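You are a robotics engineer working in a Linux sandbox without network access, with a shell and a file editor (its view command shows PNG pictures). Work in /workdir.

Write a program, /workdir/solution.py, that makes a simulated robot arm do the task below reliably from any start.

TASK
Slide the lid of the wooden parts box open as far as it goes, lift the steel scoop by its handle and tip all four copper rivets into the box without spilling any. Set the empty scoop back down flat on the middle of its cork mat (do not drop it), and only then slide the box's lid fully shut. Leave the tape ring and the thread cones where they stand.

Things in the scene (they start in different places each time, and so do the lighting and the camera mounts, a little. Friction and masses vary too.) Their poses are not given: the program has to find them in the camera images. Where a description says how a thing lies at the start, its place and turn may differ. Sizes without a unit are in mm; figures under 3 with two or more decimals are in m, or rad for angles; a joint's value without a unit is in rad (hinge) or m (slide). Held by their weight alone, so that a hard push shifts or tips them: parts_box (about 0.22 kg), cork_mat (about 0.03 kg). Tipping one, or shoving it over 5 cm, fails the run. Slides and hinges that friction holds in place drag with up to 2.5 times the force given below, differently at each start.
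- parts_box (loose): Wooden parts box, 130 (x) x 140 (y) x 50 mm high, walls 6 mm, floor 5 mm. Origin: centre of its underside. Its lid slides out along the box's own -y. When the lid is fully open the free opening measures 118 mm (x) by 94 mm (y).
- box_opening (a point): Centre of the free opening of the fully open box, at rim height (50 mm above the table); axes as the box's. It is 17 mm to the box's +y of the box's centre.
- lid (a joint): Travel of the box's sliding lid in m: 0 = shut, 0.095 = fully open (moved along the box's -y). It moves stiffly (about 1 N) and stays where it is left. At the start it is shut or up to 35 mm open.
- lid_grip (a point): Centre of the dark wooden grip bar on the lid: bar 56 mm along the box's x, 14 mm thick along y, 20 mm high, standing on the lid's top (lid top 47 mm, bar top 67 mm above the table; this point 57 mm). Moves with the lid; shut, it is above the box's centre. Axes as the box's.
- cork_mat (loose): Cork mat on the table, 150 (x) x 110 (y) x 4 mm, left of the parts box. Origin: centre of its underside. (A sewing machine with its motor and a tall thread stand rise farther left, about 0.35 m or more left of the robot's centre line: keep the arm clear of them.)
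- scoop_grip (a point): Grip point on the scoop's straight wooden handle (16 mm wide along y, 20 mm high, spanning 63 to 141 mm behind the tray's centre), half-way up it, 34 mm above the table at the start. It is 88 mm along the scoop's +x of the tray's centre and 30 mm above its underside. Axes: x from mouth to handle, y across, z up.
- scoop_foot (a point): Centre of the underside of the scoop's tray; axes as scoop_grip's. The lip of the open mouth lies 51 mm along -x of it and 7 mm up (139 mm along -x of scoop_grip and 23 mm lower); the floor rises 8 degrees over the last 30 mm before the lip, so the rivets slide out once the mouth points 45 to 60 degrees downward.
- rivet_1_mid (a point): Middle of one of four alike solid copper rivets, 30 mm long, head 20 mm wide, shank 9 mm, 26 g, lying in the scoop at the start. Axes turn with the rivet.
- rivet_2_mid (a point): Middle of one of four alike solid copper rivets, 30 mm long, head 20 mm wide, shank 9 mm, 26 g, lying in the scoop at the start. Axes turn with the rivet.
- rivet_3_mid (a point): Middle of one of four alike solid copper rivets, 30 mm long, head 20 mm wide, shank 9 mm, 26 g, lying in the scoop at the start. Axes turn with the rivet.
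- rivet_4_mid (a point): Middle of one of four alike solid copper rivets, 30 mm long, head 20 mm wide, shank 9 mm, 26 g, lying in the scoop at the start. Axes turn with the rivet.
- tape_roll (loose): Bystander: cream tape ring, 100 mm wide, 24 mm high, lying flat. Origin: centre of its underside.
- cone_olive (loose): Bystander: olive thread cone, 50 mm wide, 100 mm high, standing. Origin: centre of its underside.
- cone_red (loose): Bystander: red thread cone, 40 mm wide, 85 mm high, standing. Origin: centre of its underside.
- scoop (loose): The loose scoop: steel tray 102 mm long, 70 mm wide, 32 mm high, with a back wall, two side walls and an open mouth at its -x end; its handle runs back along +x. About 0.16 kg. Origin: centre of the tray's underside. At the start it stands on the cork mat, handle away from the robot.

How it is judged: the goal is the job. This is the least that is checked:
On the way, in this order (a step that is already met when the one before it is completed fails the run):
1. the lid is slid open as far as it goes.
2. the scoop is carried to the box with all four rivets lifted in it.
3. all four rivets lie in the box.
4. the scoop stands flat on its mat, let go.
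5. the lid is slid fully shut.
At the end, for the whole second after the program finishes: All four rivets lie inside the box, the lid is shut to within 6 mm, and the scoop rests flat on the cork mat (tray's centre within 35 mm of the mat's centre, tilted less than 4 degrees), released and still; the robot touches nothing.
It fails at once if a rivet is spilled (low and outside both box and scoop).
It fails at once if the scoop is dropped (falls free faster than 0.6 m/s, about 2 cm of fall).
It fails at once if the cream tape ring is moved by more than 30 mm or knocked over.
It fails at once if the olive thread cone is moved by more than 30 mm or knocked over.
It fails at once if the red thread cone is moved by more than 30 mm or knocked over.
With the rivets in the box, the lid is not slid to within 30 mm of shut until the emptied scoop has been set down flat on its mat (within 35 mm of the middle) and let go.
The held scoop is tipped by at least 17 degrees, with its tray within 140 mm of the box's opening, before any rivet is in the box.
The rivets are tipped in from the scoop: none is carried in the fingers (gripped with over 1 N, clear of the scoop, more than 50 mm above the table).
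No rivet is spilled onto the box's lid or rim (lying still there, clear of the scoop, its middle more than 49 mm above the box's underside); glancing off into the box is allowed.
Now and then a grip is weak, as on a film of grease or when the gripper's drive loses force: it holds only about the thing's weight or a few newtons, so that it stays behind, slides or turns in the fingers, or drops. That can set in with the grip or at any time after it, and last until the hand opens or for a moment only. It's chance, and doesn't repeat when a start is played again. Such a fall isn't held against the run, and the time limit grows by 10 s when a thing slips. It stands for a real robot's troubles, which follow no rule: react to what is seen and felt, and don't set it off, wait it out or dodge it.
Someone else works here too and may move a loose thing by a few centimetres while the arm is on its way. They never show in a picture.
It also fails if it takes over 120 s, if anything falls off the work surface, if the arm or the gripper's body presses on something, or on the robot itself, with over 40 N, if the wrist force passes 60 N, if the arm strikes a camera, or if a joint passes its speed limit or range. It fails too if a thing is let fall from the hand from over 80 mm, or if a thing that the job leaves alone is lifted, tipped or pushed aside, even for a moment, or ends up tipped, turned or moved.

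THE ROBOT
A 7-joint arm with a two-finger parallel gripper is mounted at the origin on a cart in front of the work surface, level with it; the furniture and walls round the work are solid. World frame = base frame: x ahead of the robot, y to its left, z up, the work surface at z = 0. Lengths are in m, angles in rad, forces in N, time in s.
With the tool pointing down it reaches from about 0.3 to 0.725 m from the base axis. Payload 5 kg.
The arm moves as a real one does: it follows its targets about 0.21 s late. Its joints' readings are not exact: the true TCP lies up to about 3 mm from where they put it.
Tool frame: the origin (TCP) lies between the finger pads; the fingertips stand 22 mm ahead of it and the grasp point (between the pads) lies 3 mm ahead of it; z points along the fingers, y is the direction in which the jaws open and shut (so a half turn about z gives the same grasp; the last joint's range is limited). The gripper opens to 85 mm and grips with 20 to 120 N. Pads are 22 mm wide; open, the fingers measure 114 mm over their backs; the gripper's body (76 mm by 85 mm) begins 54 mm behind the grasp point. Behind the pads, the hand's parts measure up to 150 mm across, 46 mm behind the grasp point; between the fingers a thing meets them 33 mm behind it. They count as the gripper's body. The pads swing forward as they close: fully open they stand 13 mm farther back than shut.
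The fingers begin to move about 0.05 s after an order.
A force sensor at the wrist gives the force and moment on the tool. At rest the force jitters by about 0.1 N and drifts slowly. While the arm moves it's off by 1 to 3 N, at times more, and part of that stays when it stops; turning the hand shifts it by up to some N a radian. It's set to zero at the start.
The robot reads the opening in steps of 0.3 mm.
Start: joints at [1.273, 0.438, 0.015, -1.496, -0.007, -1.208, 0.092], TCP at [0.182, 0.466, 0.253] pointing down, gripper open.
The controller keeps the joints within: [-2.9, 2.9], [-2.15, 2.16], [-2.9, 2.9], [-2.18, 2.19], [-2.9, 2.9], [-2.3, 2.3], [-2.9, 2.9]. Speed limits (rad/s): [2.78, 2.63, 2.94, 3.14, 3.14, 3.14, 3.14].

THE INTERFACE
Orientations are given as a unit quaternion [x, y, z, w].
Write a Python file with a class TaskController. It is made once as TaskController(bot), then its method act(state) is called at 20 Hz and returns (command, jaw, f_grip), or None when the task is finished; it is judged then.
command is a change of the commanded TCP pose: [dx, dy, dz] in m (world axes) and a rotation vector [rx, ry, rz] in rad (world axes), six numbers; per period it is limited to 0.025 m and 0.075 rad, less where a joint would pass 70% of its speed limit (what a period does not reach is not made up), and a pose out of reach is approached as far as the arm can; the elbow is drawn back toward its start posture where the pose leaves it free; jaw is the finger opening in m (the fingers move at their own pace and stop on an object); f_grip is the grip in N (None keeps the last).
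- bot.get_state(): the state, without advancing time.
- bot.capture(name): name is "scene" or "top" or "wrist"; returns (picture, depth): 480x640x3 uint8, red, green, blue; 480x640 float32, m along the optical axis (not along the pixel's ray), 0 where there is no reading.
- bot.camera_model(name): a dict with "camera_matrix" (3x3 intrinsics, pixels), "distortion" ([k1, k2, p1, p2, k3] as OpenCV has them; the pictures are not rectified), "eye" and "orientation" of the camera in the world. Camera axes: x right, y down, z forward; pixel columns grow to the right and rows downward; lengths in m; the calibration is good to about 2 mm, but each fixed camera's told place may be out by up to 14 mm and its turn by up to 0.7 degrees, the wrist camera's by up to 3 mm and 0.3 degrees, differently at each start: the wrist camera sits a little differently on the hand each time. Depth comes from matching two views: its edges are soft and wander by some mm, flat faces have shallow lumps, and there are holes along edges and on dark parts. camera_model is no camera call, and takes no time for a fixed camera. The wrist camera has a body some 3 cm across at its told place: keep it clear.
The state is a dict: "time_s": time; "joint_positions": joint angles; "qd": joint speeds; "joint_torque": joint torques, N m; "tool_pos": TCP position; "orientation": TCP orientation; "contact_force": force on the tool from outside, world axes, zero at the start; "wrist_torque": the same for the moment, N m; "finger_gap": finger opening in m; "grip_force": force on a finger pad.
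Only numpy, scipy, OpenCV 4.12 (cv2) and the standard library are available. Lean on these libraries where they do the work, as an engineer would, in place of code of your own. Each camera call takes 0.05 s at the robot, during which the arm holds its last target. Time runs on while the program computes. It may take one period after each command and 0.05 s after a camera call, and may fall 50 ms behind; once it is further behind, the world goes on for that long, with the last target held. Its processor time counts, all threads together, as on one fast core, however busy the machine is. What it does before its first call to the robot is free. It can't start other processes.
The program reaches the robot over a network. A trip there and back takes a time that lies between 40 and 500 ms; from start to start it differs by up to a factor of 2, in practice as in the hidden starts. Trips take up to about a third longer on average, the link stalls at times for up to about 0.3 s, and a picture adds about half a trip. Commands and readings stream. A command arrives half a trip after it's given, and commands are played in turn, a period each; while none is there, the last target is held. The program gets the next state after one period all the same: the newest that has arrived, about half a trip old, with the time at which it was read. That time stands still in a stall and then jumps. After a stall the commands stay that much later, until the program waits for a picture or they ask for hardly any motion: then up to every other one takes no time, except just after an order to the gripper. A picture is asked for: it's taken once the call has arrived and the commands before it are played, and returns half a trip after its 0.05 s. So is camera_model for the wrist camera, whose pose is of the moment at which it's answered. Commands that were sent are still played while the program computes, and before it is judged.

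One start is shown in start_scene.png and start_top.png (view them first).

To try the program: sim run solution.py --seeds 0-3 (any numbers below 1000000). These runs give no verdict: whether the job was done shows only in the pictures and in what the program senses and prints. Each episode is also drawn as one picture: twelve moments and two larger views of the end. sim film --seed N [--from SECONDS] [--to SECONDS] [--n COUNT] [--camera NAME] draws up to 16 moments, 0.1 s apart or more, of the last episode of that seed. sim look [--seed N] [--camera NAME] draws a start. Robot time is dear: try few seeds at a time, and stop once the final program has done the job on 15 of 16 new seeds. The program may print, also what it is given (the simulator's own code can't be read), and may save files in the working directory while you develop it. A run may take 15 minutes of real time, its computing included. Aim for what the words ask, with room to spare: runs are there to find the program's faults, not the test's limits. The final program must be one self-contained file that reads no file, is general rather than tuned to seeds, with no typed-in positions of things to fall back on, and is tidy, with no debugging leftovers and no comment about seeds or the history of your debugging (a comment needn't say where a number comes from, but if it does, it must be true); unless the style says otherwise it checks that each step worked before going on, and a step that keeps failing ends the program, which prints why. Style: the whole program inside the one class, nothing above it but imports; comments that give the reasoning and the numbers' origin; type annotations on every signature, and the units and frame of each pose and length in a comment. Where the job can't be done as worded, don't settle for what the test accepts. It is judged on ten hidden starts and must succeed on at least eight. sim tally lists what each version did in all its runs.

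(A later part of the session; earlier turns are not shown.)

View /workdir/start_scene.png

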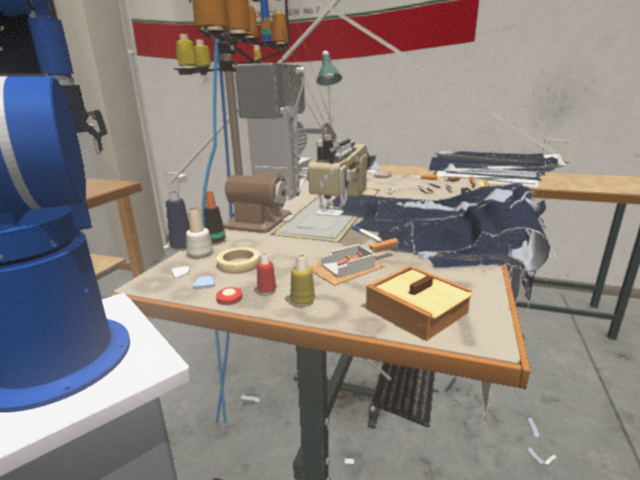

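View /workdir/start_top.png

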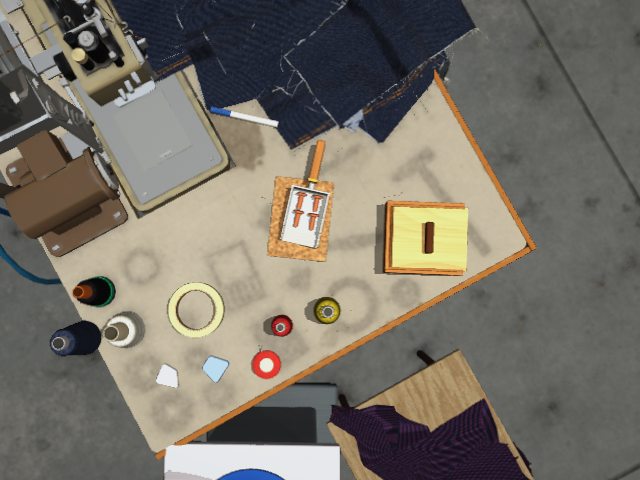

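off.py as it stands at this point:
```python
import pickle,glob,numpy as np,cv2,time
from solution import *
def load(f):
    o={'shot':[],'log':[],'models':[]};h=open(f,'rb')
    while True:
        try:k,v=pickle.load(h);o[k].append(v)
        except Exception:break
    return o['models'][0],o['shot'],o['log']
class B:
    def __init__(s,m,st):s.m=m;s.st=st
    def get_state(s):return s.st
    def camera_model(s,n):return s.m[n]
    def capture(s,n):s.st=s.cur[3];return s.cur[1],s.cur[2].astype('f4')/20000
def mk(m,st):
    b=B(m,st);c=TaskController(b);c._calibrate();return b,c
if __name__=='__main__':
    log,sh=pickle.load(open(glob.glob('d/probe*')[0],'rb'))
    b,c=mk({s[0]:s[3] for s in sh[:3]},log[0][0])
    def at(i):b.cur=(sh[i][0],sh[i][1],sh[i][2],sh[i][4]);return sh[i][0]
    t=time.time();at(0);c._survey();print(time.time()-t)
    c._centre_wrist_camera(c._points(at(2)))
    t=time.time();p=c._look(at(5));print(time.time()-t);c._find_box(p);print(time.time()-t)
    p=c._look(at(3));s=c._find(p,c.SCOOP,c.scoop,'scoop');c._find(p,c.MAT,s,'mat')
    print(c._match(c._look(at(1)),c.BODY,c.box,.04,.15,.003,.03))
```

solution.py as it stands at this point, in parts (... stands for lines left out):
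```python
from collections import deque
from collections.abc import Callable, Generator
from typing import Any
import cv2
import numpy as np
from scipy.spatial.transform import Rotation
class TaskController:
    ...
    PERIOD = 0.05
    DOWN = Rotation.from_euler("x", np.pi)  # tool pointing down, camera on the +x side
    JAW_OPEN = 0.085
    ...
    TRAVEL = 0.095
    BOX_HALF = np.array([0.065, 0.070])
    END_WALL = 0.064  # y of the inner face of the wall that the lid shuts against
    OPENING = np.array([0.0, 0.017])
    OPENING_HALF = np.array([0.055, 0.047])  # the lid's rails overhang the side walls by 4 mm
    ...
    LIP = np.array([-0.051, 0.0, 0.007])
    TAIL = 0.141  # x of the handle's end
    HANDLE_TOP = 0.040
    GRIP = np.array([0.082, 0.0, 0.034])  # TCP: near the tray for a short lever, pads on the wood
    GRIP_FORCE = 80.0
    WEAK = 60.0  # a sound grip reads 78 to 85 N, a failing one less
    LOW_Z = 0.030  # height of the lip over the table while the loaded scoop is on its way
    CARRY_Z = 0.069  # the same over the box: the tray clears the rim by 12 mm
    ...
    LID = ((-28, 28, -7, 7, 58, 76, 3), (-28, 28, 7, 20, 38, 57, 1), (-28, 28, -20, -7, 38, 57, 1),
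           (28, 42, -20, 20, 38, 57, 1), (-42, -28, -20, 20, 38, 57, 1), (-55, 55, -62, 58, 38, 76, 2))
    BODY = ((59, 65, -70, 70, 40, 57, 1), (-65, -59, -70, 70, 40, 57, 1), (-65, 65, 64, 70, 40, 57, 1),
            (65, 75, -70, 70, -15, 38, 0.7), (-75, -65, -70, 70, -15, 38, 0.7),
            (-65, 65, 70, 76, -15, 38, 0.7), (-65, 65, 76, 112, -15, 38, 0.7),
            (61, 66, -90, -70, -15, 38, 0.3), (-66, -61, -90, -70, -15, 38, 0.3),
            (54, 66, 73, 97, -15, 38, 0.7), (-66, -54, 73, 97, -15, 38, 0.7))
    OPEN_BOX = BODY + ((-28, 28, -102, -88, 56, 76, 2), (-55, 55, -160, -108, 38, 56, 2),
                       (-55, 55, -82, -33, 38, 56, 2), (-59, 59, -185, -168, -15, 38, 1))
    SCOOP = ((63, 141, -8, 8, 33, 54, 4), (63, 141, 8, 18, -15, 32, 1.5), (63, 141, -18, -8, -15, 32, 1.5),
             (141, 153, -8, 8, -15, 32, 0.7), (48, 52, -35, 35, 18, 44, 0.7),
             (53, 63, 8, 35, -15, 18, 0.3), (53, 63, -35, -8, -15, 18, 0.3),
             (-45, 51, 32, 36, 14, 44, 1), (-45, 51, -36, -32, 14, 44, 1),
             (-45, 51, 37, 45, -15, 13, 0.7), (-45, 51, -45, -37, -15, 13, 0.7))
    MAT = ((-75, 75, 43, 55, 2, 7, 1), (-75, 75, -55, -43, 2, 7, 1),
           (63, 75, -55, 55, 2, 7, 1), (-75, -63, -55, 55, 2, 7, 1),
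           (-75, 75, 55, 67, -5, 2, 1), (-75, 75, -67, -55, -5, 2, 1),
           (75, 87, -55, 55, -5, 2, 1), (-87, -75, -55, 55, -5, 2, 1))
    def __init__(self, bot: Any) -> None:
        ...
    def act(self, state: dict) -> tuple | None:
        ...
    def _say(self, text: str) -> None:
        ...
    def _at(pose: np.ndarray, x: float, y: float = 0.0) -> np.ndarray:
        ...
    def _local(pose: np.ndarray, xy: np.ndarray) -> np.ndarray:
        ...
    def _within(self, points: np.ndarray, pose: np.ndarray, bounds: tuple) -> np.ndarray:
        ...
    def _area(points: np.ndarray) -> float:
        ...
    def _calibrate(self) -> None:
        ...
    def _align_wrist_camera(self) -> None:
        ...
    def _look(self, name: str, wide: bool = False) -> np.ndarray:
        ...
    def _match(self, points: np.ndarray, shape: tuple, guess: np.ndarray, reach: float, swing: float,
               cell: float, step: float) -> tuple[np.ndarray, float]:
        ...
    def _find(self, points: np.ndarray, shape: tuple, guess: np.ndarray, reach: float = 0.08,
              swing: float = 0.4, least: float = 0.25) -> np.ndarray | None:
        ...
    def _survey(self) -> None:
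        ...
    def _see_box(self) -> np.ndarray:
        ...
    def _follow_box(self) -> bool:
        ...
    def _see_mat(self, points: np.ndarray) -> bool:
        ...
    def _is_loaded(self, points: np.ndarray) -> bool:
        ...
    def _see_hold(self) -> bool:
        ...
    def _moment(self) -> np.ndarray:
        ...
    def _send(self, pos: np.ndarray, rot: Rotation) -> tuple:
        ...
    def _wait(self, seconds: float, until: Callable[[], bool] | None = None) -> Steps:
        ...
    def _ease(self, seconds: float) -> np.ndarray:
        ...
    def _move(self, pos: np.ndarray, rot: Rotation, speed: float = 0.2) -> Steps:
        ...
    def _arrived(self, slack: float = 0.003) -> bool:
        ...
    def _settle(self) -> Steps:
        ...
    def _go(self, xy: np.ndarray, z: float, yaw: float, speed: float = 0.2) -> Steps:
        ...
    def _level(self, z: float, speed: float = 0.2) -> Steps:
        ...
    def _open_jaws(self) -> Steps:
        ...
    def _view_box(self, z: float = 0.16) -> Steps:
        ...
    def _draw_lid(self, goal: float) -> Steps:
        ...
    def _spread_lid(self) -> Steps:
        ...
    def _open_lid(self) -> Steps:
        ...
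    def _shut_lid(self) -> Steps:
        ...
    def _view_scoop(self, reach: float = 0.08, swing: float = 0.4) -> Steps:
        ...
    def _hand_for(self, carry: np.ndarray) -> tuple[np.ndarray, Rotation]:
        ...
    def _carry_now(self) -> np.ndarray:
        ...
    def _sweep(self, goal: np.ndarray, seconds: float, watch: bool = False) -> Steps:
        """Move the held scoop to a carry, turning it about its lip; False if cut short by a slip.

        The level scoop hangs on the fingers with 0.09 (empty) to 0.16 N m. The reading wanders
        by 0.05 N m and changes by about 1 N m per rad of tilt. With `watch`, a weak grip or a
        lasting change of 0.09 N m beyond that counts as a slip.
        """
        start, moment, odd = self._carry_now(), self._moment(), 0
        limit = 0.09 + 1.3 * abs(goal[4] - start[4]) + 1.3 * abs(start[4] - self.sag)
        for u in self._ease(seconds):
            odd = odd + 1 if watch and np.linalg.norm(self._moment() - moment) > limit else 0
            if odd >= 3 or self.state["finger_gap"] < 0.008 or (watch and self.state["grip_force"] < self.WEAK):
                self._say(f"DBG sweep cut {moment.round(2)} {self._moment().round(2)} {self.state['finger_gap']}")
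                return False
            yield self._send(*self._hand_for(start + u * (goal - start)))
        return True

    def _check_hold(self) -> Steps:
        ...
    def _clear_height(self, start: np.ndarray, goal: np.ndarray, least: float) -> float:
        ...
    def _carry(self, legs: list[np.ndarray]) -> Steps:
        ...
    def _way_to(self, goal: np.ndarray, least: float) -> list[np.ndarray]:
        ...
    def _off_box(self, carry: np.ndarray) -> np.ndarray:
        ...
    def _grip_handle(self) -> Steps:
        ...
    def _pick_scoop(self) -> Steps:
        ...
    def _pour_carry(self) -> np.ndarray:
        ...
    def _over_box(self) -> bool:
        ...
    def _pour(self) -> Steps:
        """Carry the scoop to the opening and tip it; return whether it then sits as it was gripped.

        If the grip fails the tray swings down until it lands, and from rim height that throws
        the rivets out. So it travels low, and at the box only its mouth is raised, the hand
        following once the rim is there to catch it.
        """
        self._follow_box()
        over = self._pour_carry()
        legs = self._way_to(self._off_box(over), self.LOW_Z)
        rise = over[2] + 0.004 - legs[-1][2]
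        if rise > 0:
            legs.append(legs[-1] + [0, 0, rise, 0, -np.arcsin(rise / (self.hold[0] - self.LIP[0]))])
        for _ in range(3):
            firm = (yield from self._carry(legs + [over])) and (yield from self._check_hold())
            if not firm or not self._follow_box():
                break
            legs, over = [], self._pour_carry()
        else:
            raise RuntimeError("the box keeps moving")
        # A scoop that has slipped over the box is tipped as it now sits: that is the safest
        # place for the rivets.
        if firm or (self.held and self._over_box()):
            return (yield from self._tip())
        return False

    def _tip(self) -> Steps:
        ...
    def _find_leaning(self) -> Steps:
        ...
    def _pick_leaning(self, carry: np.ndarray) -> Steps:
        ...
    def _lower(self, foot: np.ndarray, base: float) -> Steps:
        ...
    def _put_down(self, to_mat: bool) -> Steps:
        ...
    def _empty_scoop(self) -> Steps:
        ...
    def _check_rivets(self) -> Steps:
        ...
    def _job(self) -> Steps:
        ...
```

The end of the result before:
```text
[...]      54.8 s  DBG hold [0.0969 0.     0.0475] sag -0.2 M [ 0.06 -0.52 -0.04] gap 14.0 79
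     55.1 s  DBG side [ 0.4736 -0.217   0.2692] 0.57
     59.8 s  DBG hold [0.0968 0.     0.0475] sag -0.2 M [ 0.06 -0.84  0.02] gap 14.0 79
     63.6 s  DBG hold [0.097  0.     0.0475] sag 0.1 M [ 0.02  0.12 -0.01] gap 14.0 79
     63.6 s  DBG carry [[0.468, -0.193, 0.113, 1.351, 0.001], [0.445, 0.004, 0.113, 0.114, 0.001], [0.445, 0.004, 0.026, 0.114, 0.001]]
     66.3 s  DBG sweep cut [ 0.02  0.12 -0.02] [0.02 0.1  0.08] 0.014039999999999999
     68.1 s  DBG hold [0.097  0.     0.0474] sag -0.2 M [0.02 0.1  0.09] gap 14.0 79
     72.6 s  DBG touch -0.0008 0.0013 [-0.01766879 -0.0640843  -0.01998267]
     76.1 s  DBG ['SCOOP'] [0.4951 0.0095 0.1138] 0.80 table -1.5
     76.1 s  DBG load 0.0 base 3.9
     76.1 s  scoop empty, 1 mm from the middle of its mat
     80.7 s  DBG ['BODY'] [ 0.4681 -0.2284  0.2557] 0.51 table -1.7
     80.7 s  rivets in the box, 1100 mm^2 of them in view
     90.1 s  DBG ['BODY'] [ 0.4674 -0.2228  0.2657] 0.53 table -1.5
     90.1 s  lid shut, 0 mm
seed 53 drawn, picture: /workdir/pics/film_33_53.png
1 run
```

```bash
cd /workdir; cat > t3.py <<'E'
from off import *
m,sh,log=load('d/r_1799227431063.pk');b,c=mk(m,log[0][0]);b.cur=sh[0];c._survey()
u=c._within(c.tall,np.array([.468,-.193,1.351]),(-.035,.19,-.07,.07));print(len(u),u.round(3)[:20])
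E
python3 t3.py; cp solution.py sol_dbg.py; cat > e6.py <<'E'
exec(open('ed.py').read())
rep("""            legs.append(legs[-1] + [0, 0, rise, 0, -np.arcsin(rise / (self.hold[0] - self.LIP[0]))])
""","""            mouth_up = min(rise / (self.hold[0] - self.LIP[0]), 0.36)  # more would ground the tail
            legs.append(legs[-1] + [0, 0, rise, 0, -mouth_up])
""")
rep("np.linalg.norm(self._moment() - moment) > limit","abs(self._moment()[1] - moment[1]) > limit")
s=''.join(l for l in s.splitlines(True) if 'DBG' not in l)
save()
E
python3 e6.py; cat -n solution.py
```

```text
  0.7 s  DBG survey [ 0.481 -0.275  0.3  ] 0.89 [0.505 0.006 0.075] 0.69
16 [[0.058 0.069 0.062]
 [0.056 0.069 0.061]
 [0.053 0.068 0.064]
 [0.049 0.067 0.061]
 [0.047 0.066 0.066]
 [0.054 0.07  0.071]
 [0.052 0.069 0.069]
 [0.05  0.069 0.068]
 [0.049 0.068 0.064]
 [0.047 0.068 0.062]
 [0.045 0.068 0.065]
 [0.044 0.067 0.06 ]
 [0.047 0.07  0.071]
 [0.045 0.069 0.064]
 [0.043 0.069 0.061]
 [0.04  0.07  0.07 ]]
     1	from collections import deque
     2	from collections.abc import Callable, Generator
     3	from typing import Any
     4	
     5	import cv2
     6	import numpy as np
     7	from scipy.spatial.transform import Rotation
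     8	
     9	
    10	class TaskController:
    11	    """Opens the parts box, tips the rivets in, puts the scoop back and shuts the box.
    12	
    13	    Units are m, rad, N and s, and positions are in the world frame, unless a comment says
    14	    otherwise. A "pose" is [x, y, yaw] of a thing's origin on the table. A "carry" is
    15	    [x, y, z, yaw, tilt] of the scoop: the middle of its lip, the heading of its handle, and
    16	    how far its mouth points down. The job is a generator that yields one command a period.
    17	    """
    18	
    19	    Steps = Generator[tuple, None, Any]
    20	
    21	    PERIOD = 0.05
    22	    DOWN = Rotation.from_euler("x", np.pi)  # tool pointing down, camera on the +x side
    23	    JAW_OPEN = 0.085
    24	
    25	    # Box frame, m.
    26	    TRAVEL = 0.095
    27	    BOX_HALF = np.array([0.065, 0.070])
    28	    END_WALL = 0.064  # y of the inner face of the wall that the lid shuts against
    29	    OPENING = np.array([0.0, 0.017])
    30	    OPENING_HALF = np.array([0.055, 0.047])  # the lid's rails overhang the side walls by 4 mm
    31	
    32	    # Scoop frame, m.
    33	    LIP = np.array([-0.051, 0.0, 0.007])
    34	    TAIL = 0.141  # x of the handle's end
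    35	    HANDLE_TOP = 0.040
    36	    GRIP = np.array([0.082, 0.0, 0.034])  # TCP: near the tray for a short lever, pads on the wood
    37	    GRIP_FORCE = 80.0
    38	    WEAK = 60.0  # a sound grip reads 78 to 85 N, a failing one less
    39	    LOW_Z = 0.030  # height of the lip over the table while the loaded scoop is on its way
    40	    CARRY_Z = 0.069  # the same over the box: the tray clears the rim by 12 mm
    41	
    42	    # Height templates, in mm in the thing's own frame, from the sizes in the task. Each row
    43	    # (x0, x1, y0, y1, low, high, weight) says that this rectangle is seen between two heights.
    44	    LID = ((-28, 28, -7, 7, 58, 76, 3), (-28, 28, 7, 20, 38, 57, 1), (-28, 28, -20, -7, 38, 57, 1),
    45	           (28, 42, -20, 20, 38, 57, 1), (-42, -28, -20, 20, 38, 57, 1), (-55, 55, -62, 58, 38, 76, 2))
    46	    BODY = ((59, 65, -70, 70, 40, 57, 1), (-65, -59, -70, 70, 40, 57, 1), (-65, 65, 64, 70, 40, 57, 1),
    47	            (65, 75, -70, 70, -15, 38, 0.7), (-75, -65, -70, 70, -15, 38, 0.7),
    48	            (-65, 65, 70, 76, -15, 38, 0.7), (-65, 65, 76, 112, -15, 38, 0.7),
    49	            (61, 66, -90, -70, -15, 38, 0.3), (-66, -61, -90, -70, -15, 38, 0.3),
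    50	            (54, 66, 73, 97, -15, 38, 0.7), (-66, -54, 73, 97, -15, 38, 0.7))
    51	    OPEN_BOX = BODY + ((-28, 28, -102, -88, 56, 76, 2), (-55, 55, -160, -108, 38, 56, 2),
    52	                       (-55, 55, -82, -33, 38, 56, 2), (-59, 59, -185, -168, -15, 38, 1))
    53	    SCOOP = ((63, 141, -8, 8, 33, 54, 4), (63, 141, 8, 18, -15, 32, 1.5), (63, 141, -18, -8, -15, 32, 1.5),
    54	             (141, 153, -8, 8, -15, 32, 0.7), (48, 52, -35, 35, 18, 44, 0.7),
    55	             (53, 63, 8, 35, -15, 18, 0.3), (53, 63, -35, -8, -15, 18, 0.3),
    56	             (-45, 51, 32, 36, 14, 44, 1), (-45, 51, -36, -32, 14, 44, 1),
    57	             (-45, 51, 37, 45, -15, 13, 0.7), (-45, 51, -45, -37, -15, 13, 0.7))
    58	    MAT = ((-75, 75, 43, 55, 2, 7, 1), (-75, 75, -55, -43, 2, 7, 1),
    59	           (63, 75, -55, 55, 2, 7, 1), (-75, -63, -55, 55, 2, 7, 1),
    60	           (-75, 75, 55, 67, -5, 2, 1), (-75, 75, -67, -55, -5, 2, 1),
    61	           (75, 87, -55, 55, -5, 2, 1), (-87, -75, -55, 55, -5, 2, 1))
    62	
    63	    def __init__(self, bot: Any) -> None:
    64	        self.bot = bot
    65	        self.state = bot.get_state()
    66	        self.pos = np.array(self.state["tool_pos"])  # commanded TCP position
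    67	        self.rot = Rotation.from_quat(self.state["orientation"])  # commanded TCP orientation
    68	        self.jaw = self.JAW_OPEN
    69	        self.force = 20.0
    70	        self.cameras = {}  # name: (eye, ray of each pixel); tool frame for the wrist, else world
    71	        self.table = 0.0  # TCP height reading at which the TCP would be on the table
    72	        self.near = np.zeros((0, 3))  # tool frame: what the last wrist picture shows at the hand
    73	        self.box = self.lid = self.scoop = self.mat = np.zeros(3)  # poses, set by looking
    74	        self.base = 0.0  # height of the standing scoop's underside over the table
    75	        self.side = None  # the open box's pose as the scene camera has it
    76	        self.tall = np.zeros((0, 3))  # points of what stands higher than the box and its bar
    77	        self.clutter = np.zeros((0, 3))  # points of anything round the scoop, seen from the wrist
    78	        self.travel = 0.0  # how far the lid was last seen open
    79	        self.grasp = self.hold = self.GRIP  # TCP in the held scoop's frame: as gripped, and as last seen
    80	        self.sag = 0.0  # how far the held scoop has turned mouth-down in the fingers
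    81	        self.held = False  # whether the handle was between the fingers when last looked at
    82	        self.recent = deque([self.state], maxlen=4)  # the last few states, for the TCP's speed
    83	        self.steps = self._job()
    84	
    85	    def act(self, state: dict) -> tuple | None:
    86	        self.state = state
    87	        self.recent.append(state)
    88	        try:
    89	            return next(self.steps, None)
    90	        except RuntimeError as why:
    91	            self._say(f"giving up: {why}")
    92	            return None
    93	
    94	    def _say(self, text: str) -> None:
    95	        print(f"{self.state['time_s']:5.1f} s  {text}")
    96	
    97	    # ------------------------------------------------------------------ geometry
    98	
    99	    @staticmethod
   100	    def _at(pose: np.ndarray, x: float, y: float = 0.0) -> np.ndarray:
   101	        """World [x, y] of a point given in the pose's frame."""
   102	        c, s = np.cos(pose[2]), np.sin(pose[2])
   103	        return pose[:2] + [c * x - s * y, s * x + c * y]
   104	
   105	    @staticmethod
   106	    def _local(pose: np.ndarray, xy: np.ndarray) -> np.ndarray:
   107	        """World [x, y] points in the pose's frame."""
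   108	        c, s = np.cos(pose[2]), np.sin(pose[2])
   109	        return (xy - pose[:2]) @ np.array([[c, -s], [s, c]])
   110	
   111	    def _within(self, points: np.ndarray, pose: np.ndarray, bounds: tuple) -> np.ndarray:
   112	        """The points over a rectangle (x0, x1, y0, y1) of the pose's frame, x and y in that frame."""
   113	        x, y = self._local(pose, points[:, :2]).T
   114	        return np.c_[x, y, points[:, 2]][(x > bounds[0]) & (x < bounds[1]) & (y > bounds[2]) & (y < bounds[3])]
   115	
   116	    @staticmethod
   117	    def _area(points: np.ndarray) -> float:
   118	        """Area in mm^2 that the points cover, seen from above."""
   119	        return 4.0 * len(np.unique(np.floor(points[:, :2] / 0.002), axis=0))
   120	
   121	    # ------------------------------------------------------------------ seeing
   122	
   123	    def _calibrate(self) -> None:
   124	        """Work out each pixel's ray once; the wrist camera's are kept in the tool frame."""
   125	        pixels = np.mgrid[0:480, 0:640][::-1].reshape(2, -1).T.astype(np.float32)
   126	        for name in ("top", "scene", "wrist"):
   127	            model = self.bot.camera_model(name)
   128	            rays = cv2.undistortPoints(pixels[:, None], model["camera_matrix"], model["distortion"])[:, 0]
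   129	            eye, turn = np.array(model["eye"]), Rotation.from_quat(model["orientation"])
   130	            if name == "wrist":
   131	                eye, turn = self.rot.inv().apply(eye - self.pos), self.rot.inv() * turn
   132	            self.cameras[name] = (eye, turn.apply(np.c_[rays, np.ones(len(rays))]))
   133	
   134	    def _align_wrist_camera(self) -> None:
   135	        """Take out the wrist camera's told error (up to 3 mm) by looking at the open pads.
   136	
   137	        In the tool frame their inner faces are symmetric about y = 0, their sides are at
   138	        x = 11 mm (22 mm wide) and their rear ends, as measured in depth, at z = -29.5 mm.
   139	        """
   140	        self._look("wrist")
   141	        faces, sides, rears = [], [], []
   142	        for sign in (1, -1):
   143	            x, y, z = (self.near * [1, sign, 1]).T
   144	            pad = (y > 0.036) & (y < 0.052) & (z > -0.036) & (z < 0.005) & (np.abs(x) < 0.02)
   145	            face = y[pad & (z > -0.022) & (np.abs(x) < 0.006)]
   146	            if len(face) < 50:
   147	                return
   148	            faces.append(sign * np.median(face))
   149	            behind = pad & (y > abs(faces[-1]) + 0.0012) & (y < abs(faces[-1]) + 0.005)
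   150	            sides.extend(x[behind & (z > -0.022)])
   151	            rears.extend(z[behind & (z < -0.024) & (np.abs(x) < 0.006)])
   152	        error = np.array([np.median(sides) - 0.011 if len(sides) > 50 else 0.0, np.mean(faces),
   153	                          np.median(rears) + 0.0295 if len(rears) > 10 else 0.0])
   154	        eye, rays = self.cameras["wrist"]
   155	        self.cameras["wrist"] = (eye - np.clip(error, -0.003, 0.003), rays)
   156	
   157	    def _look(self, name: str, wide: bool = False) -> np.ndarray:
   158	        """Take a depth picture; return world points [x, y, height over the table, smooth].
   159	
   160	        Depth edges are soft and leave points hanging in the air: those have smooth = 0.
   161	        A `wide` view shows enough of the table to correct the arm's own idea of its height.
   162	        """
   163	        eye, rays = self.cameras[name]
   164	        depth = self.bot.capture(name)[1]
   165	        self.state = self.bot.get_state()
   166	        kernel = np.ones((3, 3), np.uint8)
   167	        jump = cv2.dilate(depth, kernel) - cv2.erode(np.where(depth > 0, depth, np.float32(9)), kernel)
   168	        seen = depth.ravel() > 0
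   169	        smooth = jump.ravel()[seen] < 0.007
   170	        points = eye + rays[seen] * depth.ravel()[seen, None]
   171	        if name == "wrist":
   172	            self.near = points[(points[:, 2] < 0.06) & smooth]
   173	            turn = Rotation.from_quat(self.state["orientation"]).as_matrix()
   174	            points = points @ turn.T + self.state["tool_pos"]
   175	        x, y, z = points.T
   176	        points = np.c_[points, smooth][(x > 0.25) & (x < 0.85) & (y > -0.6) & (y < 0.4) & (z > -0.04) & (z < 0.2)]
   177	
   178	        # A camera's pose error lifts and tilts the table, so heights are taken from a plane
   179	        # fitted to it, starting at the commonest height and narrowing to the camera's noise.
   180	        sample = points[::17]
   181	        sample = sample[sample[:, 2] < 0.035]
   182	        if len(sample) > 200:
   183	            design = np.c_[sample[:, :2], np.ones(len(sample))]
   184	            counts, edges = np.histogram(sample[:, 2], 25, (-0.04, 0.035))
   185	            plane = np.array([0.0, 0.0, edges[counts.argmax()] + 0.0015])
   186	            for band in (0.006, 0.003, 0.002, 0.0015, 0.0015) if name == "wrist" else (0.012, 0.008, 0.006, 0.005):
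   187	                flat = np.abs(sample[:, 2] - design @ plane) < band
   188	                plane = np.linalg.lstsq(design[flat], sample[flat, 2], rcond=None)[0]
   189	            points[:, 2] -= points[:, :2] @ plane[:2] + plane[2]
   190	            if wide:
   191	                self.table = float(np.clip(self.pos[:2] @ plane[:2] + plane[2], -0.004, 0.004))
   192	        return points
   193	
   194	    def _match(self, points: np.ndarray, shape: tuple, guess: np.ndarray, reach: float, swing: float,
   195	               cell: float, step: float) -> tuple[np.ndarray, float]:
   196	        """Best pose of a template within `reach` and `swing` of the guess, and its score.
   197	
   198	        The search runs on a height map of `cell` m squares, in turns of `step` rad. A square
   199	        counts +1 if its height fits, -1 if not and 0 if hidden, so part of a thing will do.
   200	        """
   201	        parts = np.array(shape, float) * ([0.001] * 6 + [1])
   202	        points = points[points[:, 2] < parts[:, 5].max() + 0.02]  # what is higher only hides it
   203	        span = round(reach / cell)
   204	        half = span + int(np.hypot(np.abs(parts[:, :2]).max(), np.abs(parts[:, 2:4]).max()) / cell) + 2
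   205	        size, n = 2 * half, 2 * span + 1
   206	        index = np.floor(self._local(guess, points[:, :2]) / cell).astype(int) + half
   207	        inside = ((index >= 0) & (index < size)).all(axis=1)
   208	        height = np.full(size * size, -1.0)
   209	        np.maximum.at(height, index[inside] @ [1, size], points[inside, 2])
   210	        height = height.reshape(size, size).astype(np.float32)
   211	
   212	        corners = np.round(parts[:, :4] / cell).astype(int) + half - span
   213	        turns = step * np.arange(-round(swing / step), round(swing / step) + 1)
   214	        scores = np.zeros((len(turns), n, n))
   215	        for score, turn in zip(scores, turns):
   216	            warp = cv2.getRotationMatrix2D((half - 0.5, half - 0.5), np.degrees(turn), 1)
   217	            turned = cv2.warpAffine(height, warp, (size, size), flags=cv2.INTER_NEAREST, borderValue=-1)
   218	            sums = {(low, high): cv2.integral(np.float32(2) * ((turned >= low) & (turned <= high)) - (turned > -1))
   219	                    for low, high in set(map(tuple, parts[:, 4:6]))}
   220	            for (x0, x1, y0, y1), (low, high, weight) in zip(corners, parts[:, 4:]):
   221	                s = sums[low, high]
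   222	                score += weight / ((x1 - x0) * (y1 - y0)) * (
   223	                    s[y1:y1 + n, x1:x1 + n] - s[y0:y0 + n, x1:x1 + n]
   224	                    - s[y1:y1 + n, x0:x0 + n] + s[y0:y0 + n, x0:x0 + n])
   225	        scores /= parts[:, 6].sum()
   226	
   227	        # The peak is a small plateau; its middle is the best estimate.
   228	        peak = np.array(np.unravel_index(scores.argmax(), scores.shape))
   229	        best = np.argwhere(scores >= scores.max() - 0.015)
   230	        k, row, col = best[np.abs(best - peak).max(axis=1) <= 4].mean(axis=0)
   231	        yaw = guess[2] + turns[0] + k * step
   232	        xy = self._at(np.r_[guess[:2], yaw], (col - span) * cell, (row - span) * cell)
< truncated lines 250-609 >
...ue
   593	
   594	    def _way_to(self, goal: np.ndarray, least: float) -> list[np.ndarray]:
   595	        """Two carries: up to a clear height of `least` or more, and across to over the goal."""
   596	        start = self._carry_now()
   597	        height = self._clear_height(start, goal, least)
   598	        return [np.r_[start[:2], height, start[3:]], np.r_[goal[:2], height, goal[3:]]]
   599	
   600	    def _off_box(self, carry: np.ndarray) -> np.ndarray:
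   601	        """The carry drawn back along its handle until the whole lip is 22 mm clear of the box."""
   602	        carry = carry.copy()
   603	        while True:
   604	            lip = np.array([self._at(carry[[0, 1, 3]], 0, y) for y in (-0.035, 0, 0.035)])
   605	            if (np.abs(self._local(self.box, lip)) - self.BOX_HALF).max(axis=1).min() > 0.022:
   606	                return carry
   607	            carry[:2] = self._at(carry[[0, 1, 3]], 0.002)
   608	
   609	    def _grip_handle(self) -> Steps:
   610	        self.jaw, self.force = 0.0, self.GRIP_FORCE
   611	        yield from self._wait(2.5, lambda: self.state["finger_gap"] < 0.02)
   612	        yield from self._wait(0.2)
   613	
   614	    def _pick_scoop(self) -> Steps:
   615	        """Grip the handle and lift it a little; return whether the scoop came along level."""
   616	        for _ in range(3):  # look last thing: someone may have moved the scoop
   617	            expected = self._at(self.scoop, self.GRIP[0])
   618	            yield from self._go(expected, 0.07, self.scoop[2])
   619	            scoop = self._find(self._look("wrist"), self.SCOOP, self.scoop)
   620	            if scoop is not None and np.linalg.norm(self._at(scoop, self.GRIP[0]) - expected) < 0.01:
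   621	                break
   622	            yield from self._level(0.13)
   623	            self._see_mat((yield from self._view_scoop()))
   624	        else:
   625	            raise RuntimeError("the scoop keeps moving")
   626	        self.scoop, self.grasp, self.hold, self.sag, self.jaw = scoop, self.GRIP, self.GRIP, 0.0, 0.06
   627	        yield from self._go(self._at(scoop, self.GRIP[0]), self.base + self.GRIP[2], scoop[2], 0.05)
   628	        yield from self._grip_handle()
   629	        yield from self._level(self.base + self.GRIP[2] + 0.022, 0.04)
   630	        return (yield from self._check_hold())
   631	
   632	    def _pour_carry(self) -> np.ndarray:
   633	        """The level carry from which the scoop is tipped.
   634	
   635	        Tipping swings the wrist 0.3 m toward the mouth. With the handle about square to the
   636	        line from the robot's base, that neither folds nor overstretches the arm. Within that
   637	        range the handle follows the box's +y, so the rivets run toward the covered end.
   638	        """
   639	        opening = self._at(self.box, *self.OPENING)
   640	        bearing = np.arctan2(opening[1], opening[0])
   641	        most = np.interp(np.linalg.norm(opening), [0.55, 0.65], np.radians([102, 88]))
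   642	        yaw = np.clip(self.box[2] + np.pi / 2, bearing + np.radians(80), bearing + most)
   643	        # The lip stays 20 mm short of the middle, as the rivets fly about that far, but with
   644	        # both corners of the 70 mm mouth at least 12 mm inside the opening.
   645	        heading = np.array([np.cos(yaw - self.box[2]), np.sin(yaw - self.box[2])])
   646	        room = self.OPENING_HALF - 0.012 - 0.035 * np.abs(heading[::-1])
   647	        lip = self.OPENING + np.clip(0.02 * heading, -room, room)
   648	        over = np.r_[self._at(self.box, *lip), self.CARRY_Z, yaw, 0.0]
   649	        over[2] = self._clear_height(over, over, self.CARRY_Z)
   650	        return over
   651	
   652	    def _over_box(self) -> bool:
   653	        """Whether the held scoop's lip is within the box's outline."""
   654	        return bool((np.abs(self._local(self.box, self._carry_now()[:2])) < self.BOX_HALF).all())
   655	
   656	    def _pour(self) -> Steps:
   657	        """Carry the scoop to the opening and tip it; return whether it then sits as it was gripped.
   658	
   659	        If the grip fails the tray swings down until it lands, and from rim height that throws
   660	        the rivets out. So it travels low, and at the box only its mouth is raised, the hand
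   661	        following once the rim is there to catch it.
   662	        """
   663	        self._follow_box()
   664	        over = self._pour_carry()
   665	        legs = self._way_to(self._off_box(over), self.LOW_Z)
   666	        rise = over[2] + 0.004 - legs[-1][2]
   667	        if rise > 0:
   668	            mouth_up = min(rise / (self.hold[0] - self.LIP[0]), 0.36)  # more would ground the tail
   669	            legs.append(legs[-1] + [0, 0, rise, 0, -mouth_up])
   670	        for _ in range(3):
   671	            firm = (yield from self._carry(legs + [over])) and (yield from self._check_hold())
   672	            if not firm or not self._follow_box():
   673	                break
   674	            legs, over = [], self._pour_carry()
   675	        else:
   676	            raise RuntimeError("the box keeps moving")
   677	        # A scoop that has slipped over the box is tipped as it now sits: that is the safest
   678	        # place for the rivets.
   679	        if firm or (self.held and self._over_box()):
   680	            return (yield from self._tip())
   681	        return False
   682	
   683	    def _tip(self) -> Steps:
   684	        """Tip the scoop about its lip and back; return whether it then sits as it was gripped.
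   685	
   686	        The rivets run by 60 degrees. The lip has sunk to the rim before they start, near 40.
   687	        """
   688	        over = self._pour_carry()
   689	        halfway = np.r_[over[:2], 0.054, over[3], np.radians(38)]
   690	        yield from self._sweep(halfway, 1.9)
   691	        yield from self._sweep(np.r_[over[:2], 0.05, over[3], np.radians(63)], 1.8)
   692	        yield from self._check_hold()
   693	        if not self.held:
   694	            return False
   695	        yield from self._sweep(halfway, 0.9)
   696	        yield from self._sweep(np.r_[over[:4], self.sag], 1.4)
   697	        return (yield from self._check_hold())
   698	
   699	    def _find_leaning(self) -> Steps:
   700	        """After a fall: the carry at which the scoop leans on the box, or None if it does not.
   701	
   702	        Its handle is then the highest thing there, and a line through it gives the rest.
   703	        """
   704	        yield from self._go(self._at(self.scoop, -0.01), 0.25, self.scoop[2])
   705	        points = self._look("wrist")
   706	        x, y = self._local(self.scoop, points[:, :2]).T
   707	        points = points[(np.abs(x - 0.04) < 0.15) & (np.abs(y) < 0.07) & (points[:, 2] > 0.055) & (points[:, 3] > 0), :3]
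   708	        points = points[np.linalg.norm(points[:, :2] - self.lid[:2], axis=1) > 0.045]
   709	        if len(points) < 300:
   710	            return None
   711	        handle = points[np.linalg.norm(points - points[np.argsort(points[:, 2])[-30]], axis=1) < 0.055]
   712	        for _ in range(3):
   713	            along, middle = cv2.fitLine(handle.astype(np.float32), cv2.DIST_L2, 0, 1e-4, 1e-3).reshape(2, 3)
   714	            along = along * np.sign(along[:2] @ [np.cos(self.scoop[2]), np.sin(self.scoop[2])])
   715	            yaw, tilt = np.arctan2(along[1], along[0]), np.arcsin(along[2])
   716	            turn = Rotation.from_euler("ZY", [yaw, -tilt])
   717	            x, y, z = turn.inv().apply(points - middle).T
   718	            on_line = np.hypot(y, z) < 0.016
   719	            end = np.percentile(x[on_line], 99)
   720	            keep = on_line & (x > end - 0.07)
   721	            handle = points[keep]
   722	        low, high = np.percentile(y[keep], [3, 97])
   723	        if not (0.01 < high - low < 0.024 and np.ptp(x[keep]) > 0.05):  # not the 16 mm handle
   724	            return None
   725	        tail = np.array([end, (low + high) / 2, np.percentile(z[keep], 70)])
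   726	        return np.r_[middle + turn.apply(tail - [self.TAIL, 0, self.HANDLE_TOP] + self.LIP), yaw, tilt]
   727	
   728	    def _pick_leaning(self, carry: np.ndarray) -> Steps:
   729	        """Grip the scoop where it leans in the box and draw its mouth out from under the lid."""
   730	        # The handle may lie on the rim, so it is taken farther out, and by its upper 15 mm only.
   731	        self.grasp = self.hold = np.array([0.1, 0.0, 0.047])
   732	        self.sag, self.jaw = 0.0, 0.045
   733	        pos, rot = self._hand_for(carry)
   734	        yield from self._move(pos - rot.apply([0, 0, 0.07]), rot)
   735	        yield from self._move(pos, rot, 0.05)
   736	        yield from self._settle()
   737	        yield from self._grip_handle()
   738	        # Steepening as it draws back lifts the tray's back over the end wall.
   739	        out = np.r_[self._at(carry[[0, 1, 3]], 0.04), carry[2] + 0.003, carry[3], max(carry[4], np.radians(38))]
   740	        yield from self._sweep(out, 2.0)
   741	        yield from self._check_hold()
   742	        self._follow_box()
   743	
   744	    def _lower(self, foot: np.ndarray, base: float) -> Steps:
   745	        """Stand the scoop with its tray at the pose `foot`, on a surface `base` high, and let go.
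   746	
   747	        The hand stays upright: a scoop that hangs mouth-down lands on its lip and is turned
   748	        flat in the fingers, which are eased to about 25 N so that it does so gently.
   749	        """
   750	        flat = base + self.hold[2]  # TCP height with the tray standing flat
   751	        yield from self._go(self._at(foot, self.hold[0]), flat + 0.012, foot[2], 0.06)
   752	        self.jaw, self.force = 0.0153, 30.0
   753	        hanging, unloaded = self._moment(), self.state["contact_force"][2]
   754	        while (gap := self.pos[2] - self.table - flat) > -0.007:
   755	            touching = np.linalg.norm(self._moment() - hanging) > 0.06  # its weight is off the hand
   756	            if (gap < 0 and touching) or self.state["contact_force"][2] - unloaded > 12:
   757	                break
   758	            yield self._send(self.pos - [0, 0, self.PERIOD * (0.008 if gap > 0.002 else 0.0025)], self.rot)
   759	        self.scoop = foot.copy()
   760	
   761	    def _put_down(self, to_mat: bool) -> Steps:
   762	        """Set the scoop down, on its mat if it can be carried there and else where it is; let go.
   763	
   764	        Returns whether it was still in the fingers, and so is known to be standing.
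   765	        """
   766	        goal = np.r_[self._at(self.mat, self.LIP[0]), 0.026, self.mat[2], self.sag]
   767	        if to_mat and (yield from self._carry(self._way_to(goal, self.CARRY_Z) + [goal])):
   768	            yield from self._lower(self.mat, 0.004)
   769	        elif self.held:
   770	            if self._over_box():
   771	                yield from self._sweep(self._off_box(np.r_[self._pour_carry()[:4], 0.0]), 2.0)
   772	                yield from self._check_hold()
   773	            if self.held:
   774	                lip = self._off_box(self._carry_now())[[0, 1, 3]]
   775	                foot = np.r_[self._at(lip, 0.005 - self.LIP[0]), lip[2]]
   776	                on_mat = (np.abs(self._local(self.mat, foot[:2])) < [0.135, 0.115]).all()  # or partly
   777	                yield from self._lower(foot, 0.004 if on_mat else 0.0)
   778	        if not self.held:
   779	            lip = self._carry_now()[[0, 1, 3]]
   780	            self.scoop = np.r_[self._at(lip, -self.LIP[0]), lip[2]]
   781	        standing, self.held = self.held, False
   782	        yield from self._open_jaws()
   783	        yield from self._move(self.pos - self.rot.apply([0, 0, 0.07]), self.rot)
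   784	        if not standing:
   785	            yield from self._level(0.25)
   786	        return standing
   787	
   788	    def _empty_scoop(self) -> Steps:
   789	        """Pour and put back, as often as it takes to see the scoop standing empty on its mat."""
   790	        points = yield from self._view_scoop()
   791	        self.mat = self.scoop.copy()
   792	        if not self._see_mat(points):
   793	            raise RuntimeError("the wrist camera does not show the mat")
   794	        loaded, leaning = True, None
   795	        for _ in range(5):
   796	            if leaning is None:
   797	                firm = yield from self._pick_scoop()
   798	                if firm and loaded:
   799	                    firm = yield from self._pour()
   800	            else:
   801	                yield from self._pick_leaning(leaning)
   802	                firm = self.held and (yield from self._tip())
   803	            standing = yield from self._put_down(firm)
   804	            leaning = None if standing else (yield from self._find_leaning())
   805	            if leaning is not None:
   806	                continue
   807	            points = yield from self._view_scoop(0.12, 0.8)
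   808	            self._see_mat(points)
   809	            loaded = self._is_loaded(points)
   810	            off = np.linalg.norm(self.scoop[:2] - self.mat[:2])
   811	            if not loaded and off < 0.018:
   812	                self._say(f"scoop empty, {1000 * off:.0f} mm from the middle of its mat")
   813	                return
   814	        raise RuntimeError("the scoop cannot be emptied and put back")
   815	
   816	    def _check_rivets(self) -> Steps:
   817	        """Make sure that the rivets have landed in the box, looking under the lid as well.
   818	
   819	        They hide each other and hug the walls, so four show as 850 to 1450 mm^2: enough to
   820	        tell a missed pour, not to count them.
   821	        """
   822	        yield from self._go(self._at(self.box, -0.045, 0.15), 0.16, self.box[2])
   823	        points = np.vstack([self._look("wrist"), (yield from self._view_box())])
   824	        points = points[(points[:, 3] > 0) & (points[:, 2] > 0.011) & (points[:, 2] < 0.036)]
   825	        area = self._area(self._within(points, self.box, (-0.052, 0.052, -0.058, 0.059)))
   826	        if area < 400:
   827	            raise RuntimeError("the rivets are not in the box")
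   828	        self._say(f"rivets in the box, {area:.0f} mm^2 of them in view")
   829	
   830	    def _job(self) -> Steps:
   831	        self._calibrate()
   832	        self._survey()
   833	        self._align_wrist_camera()
   834	        # Stay at the start's height until clear of the tall things on the left.
   835	        yield from self._move(np.r_[0.4, 0.1, self.pos[2]], Rotation.from_euler("z", 0.3) * self.DOWN, 0.25)
   836	        yield from self._open_lid()
   837	        self._follow_box()
   838	        yield from self._empty_scoop()
   839	        yield from self._check_rivets()
   840	        yield from self._shut_lid()
```

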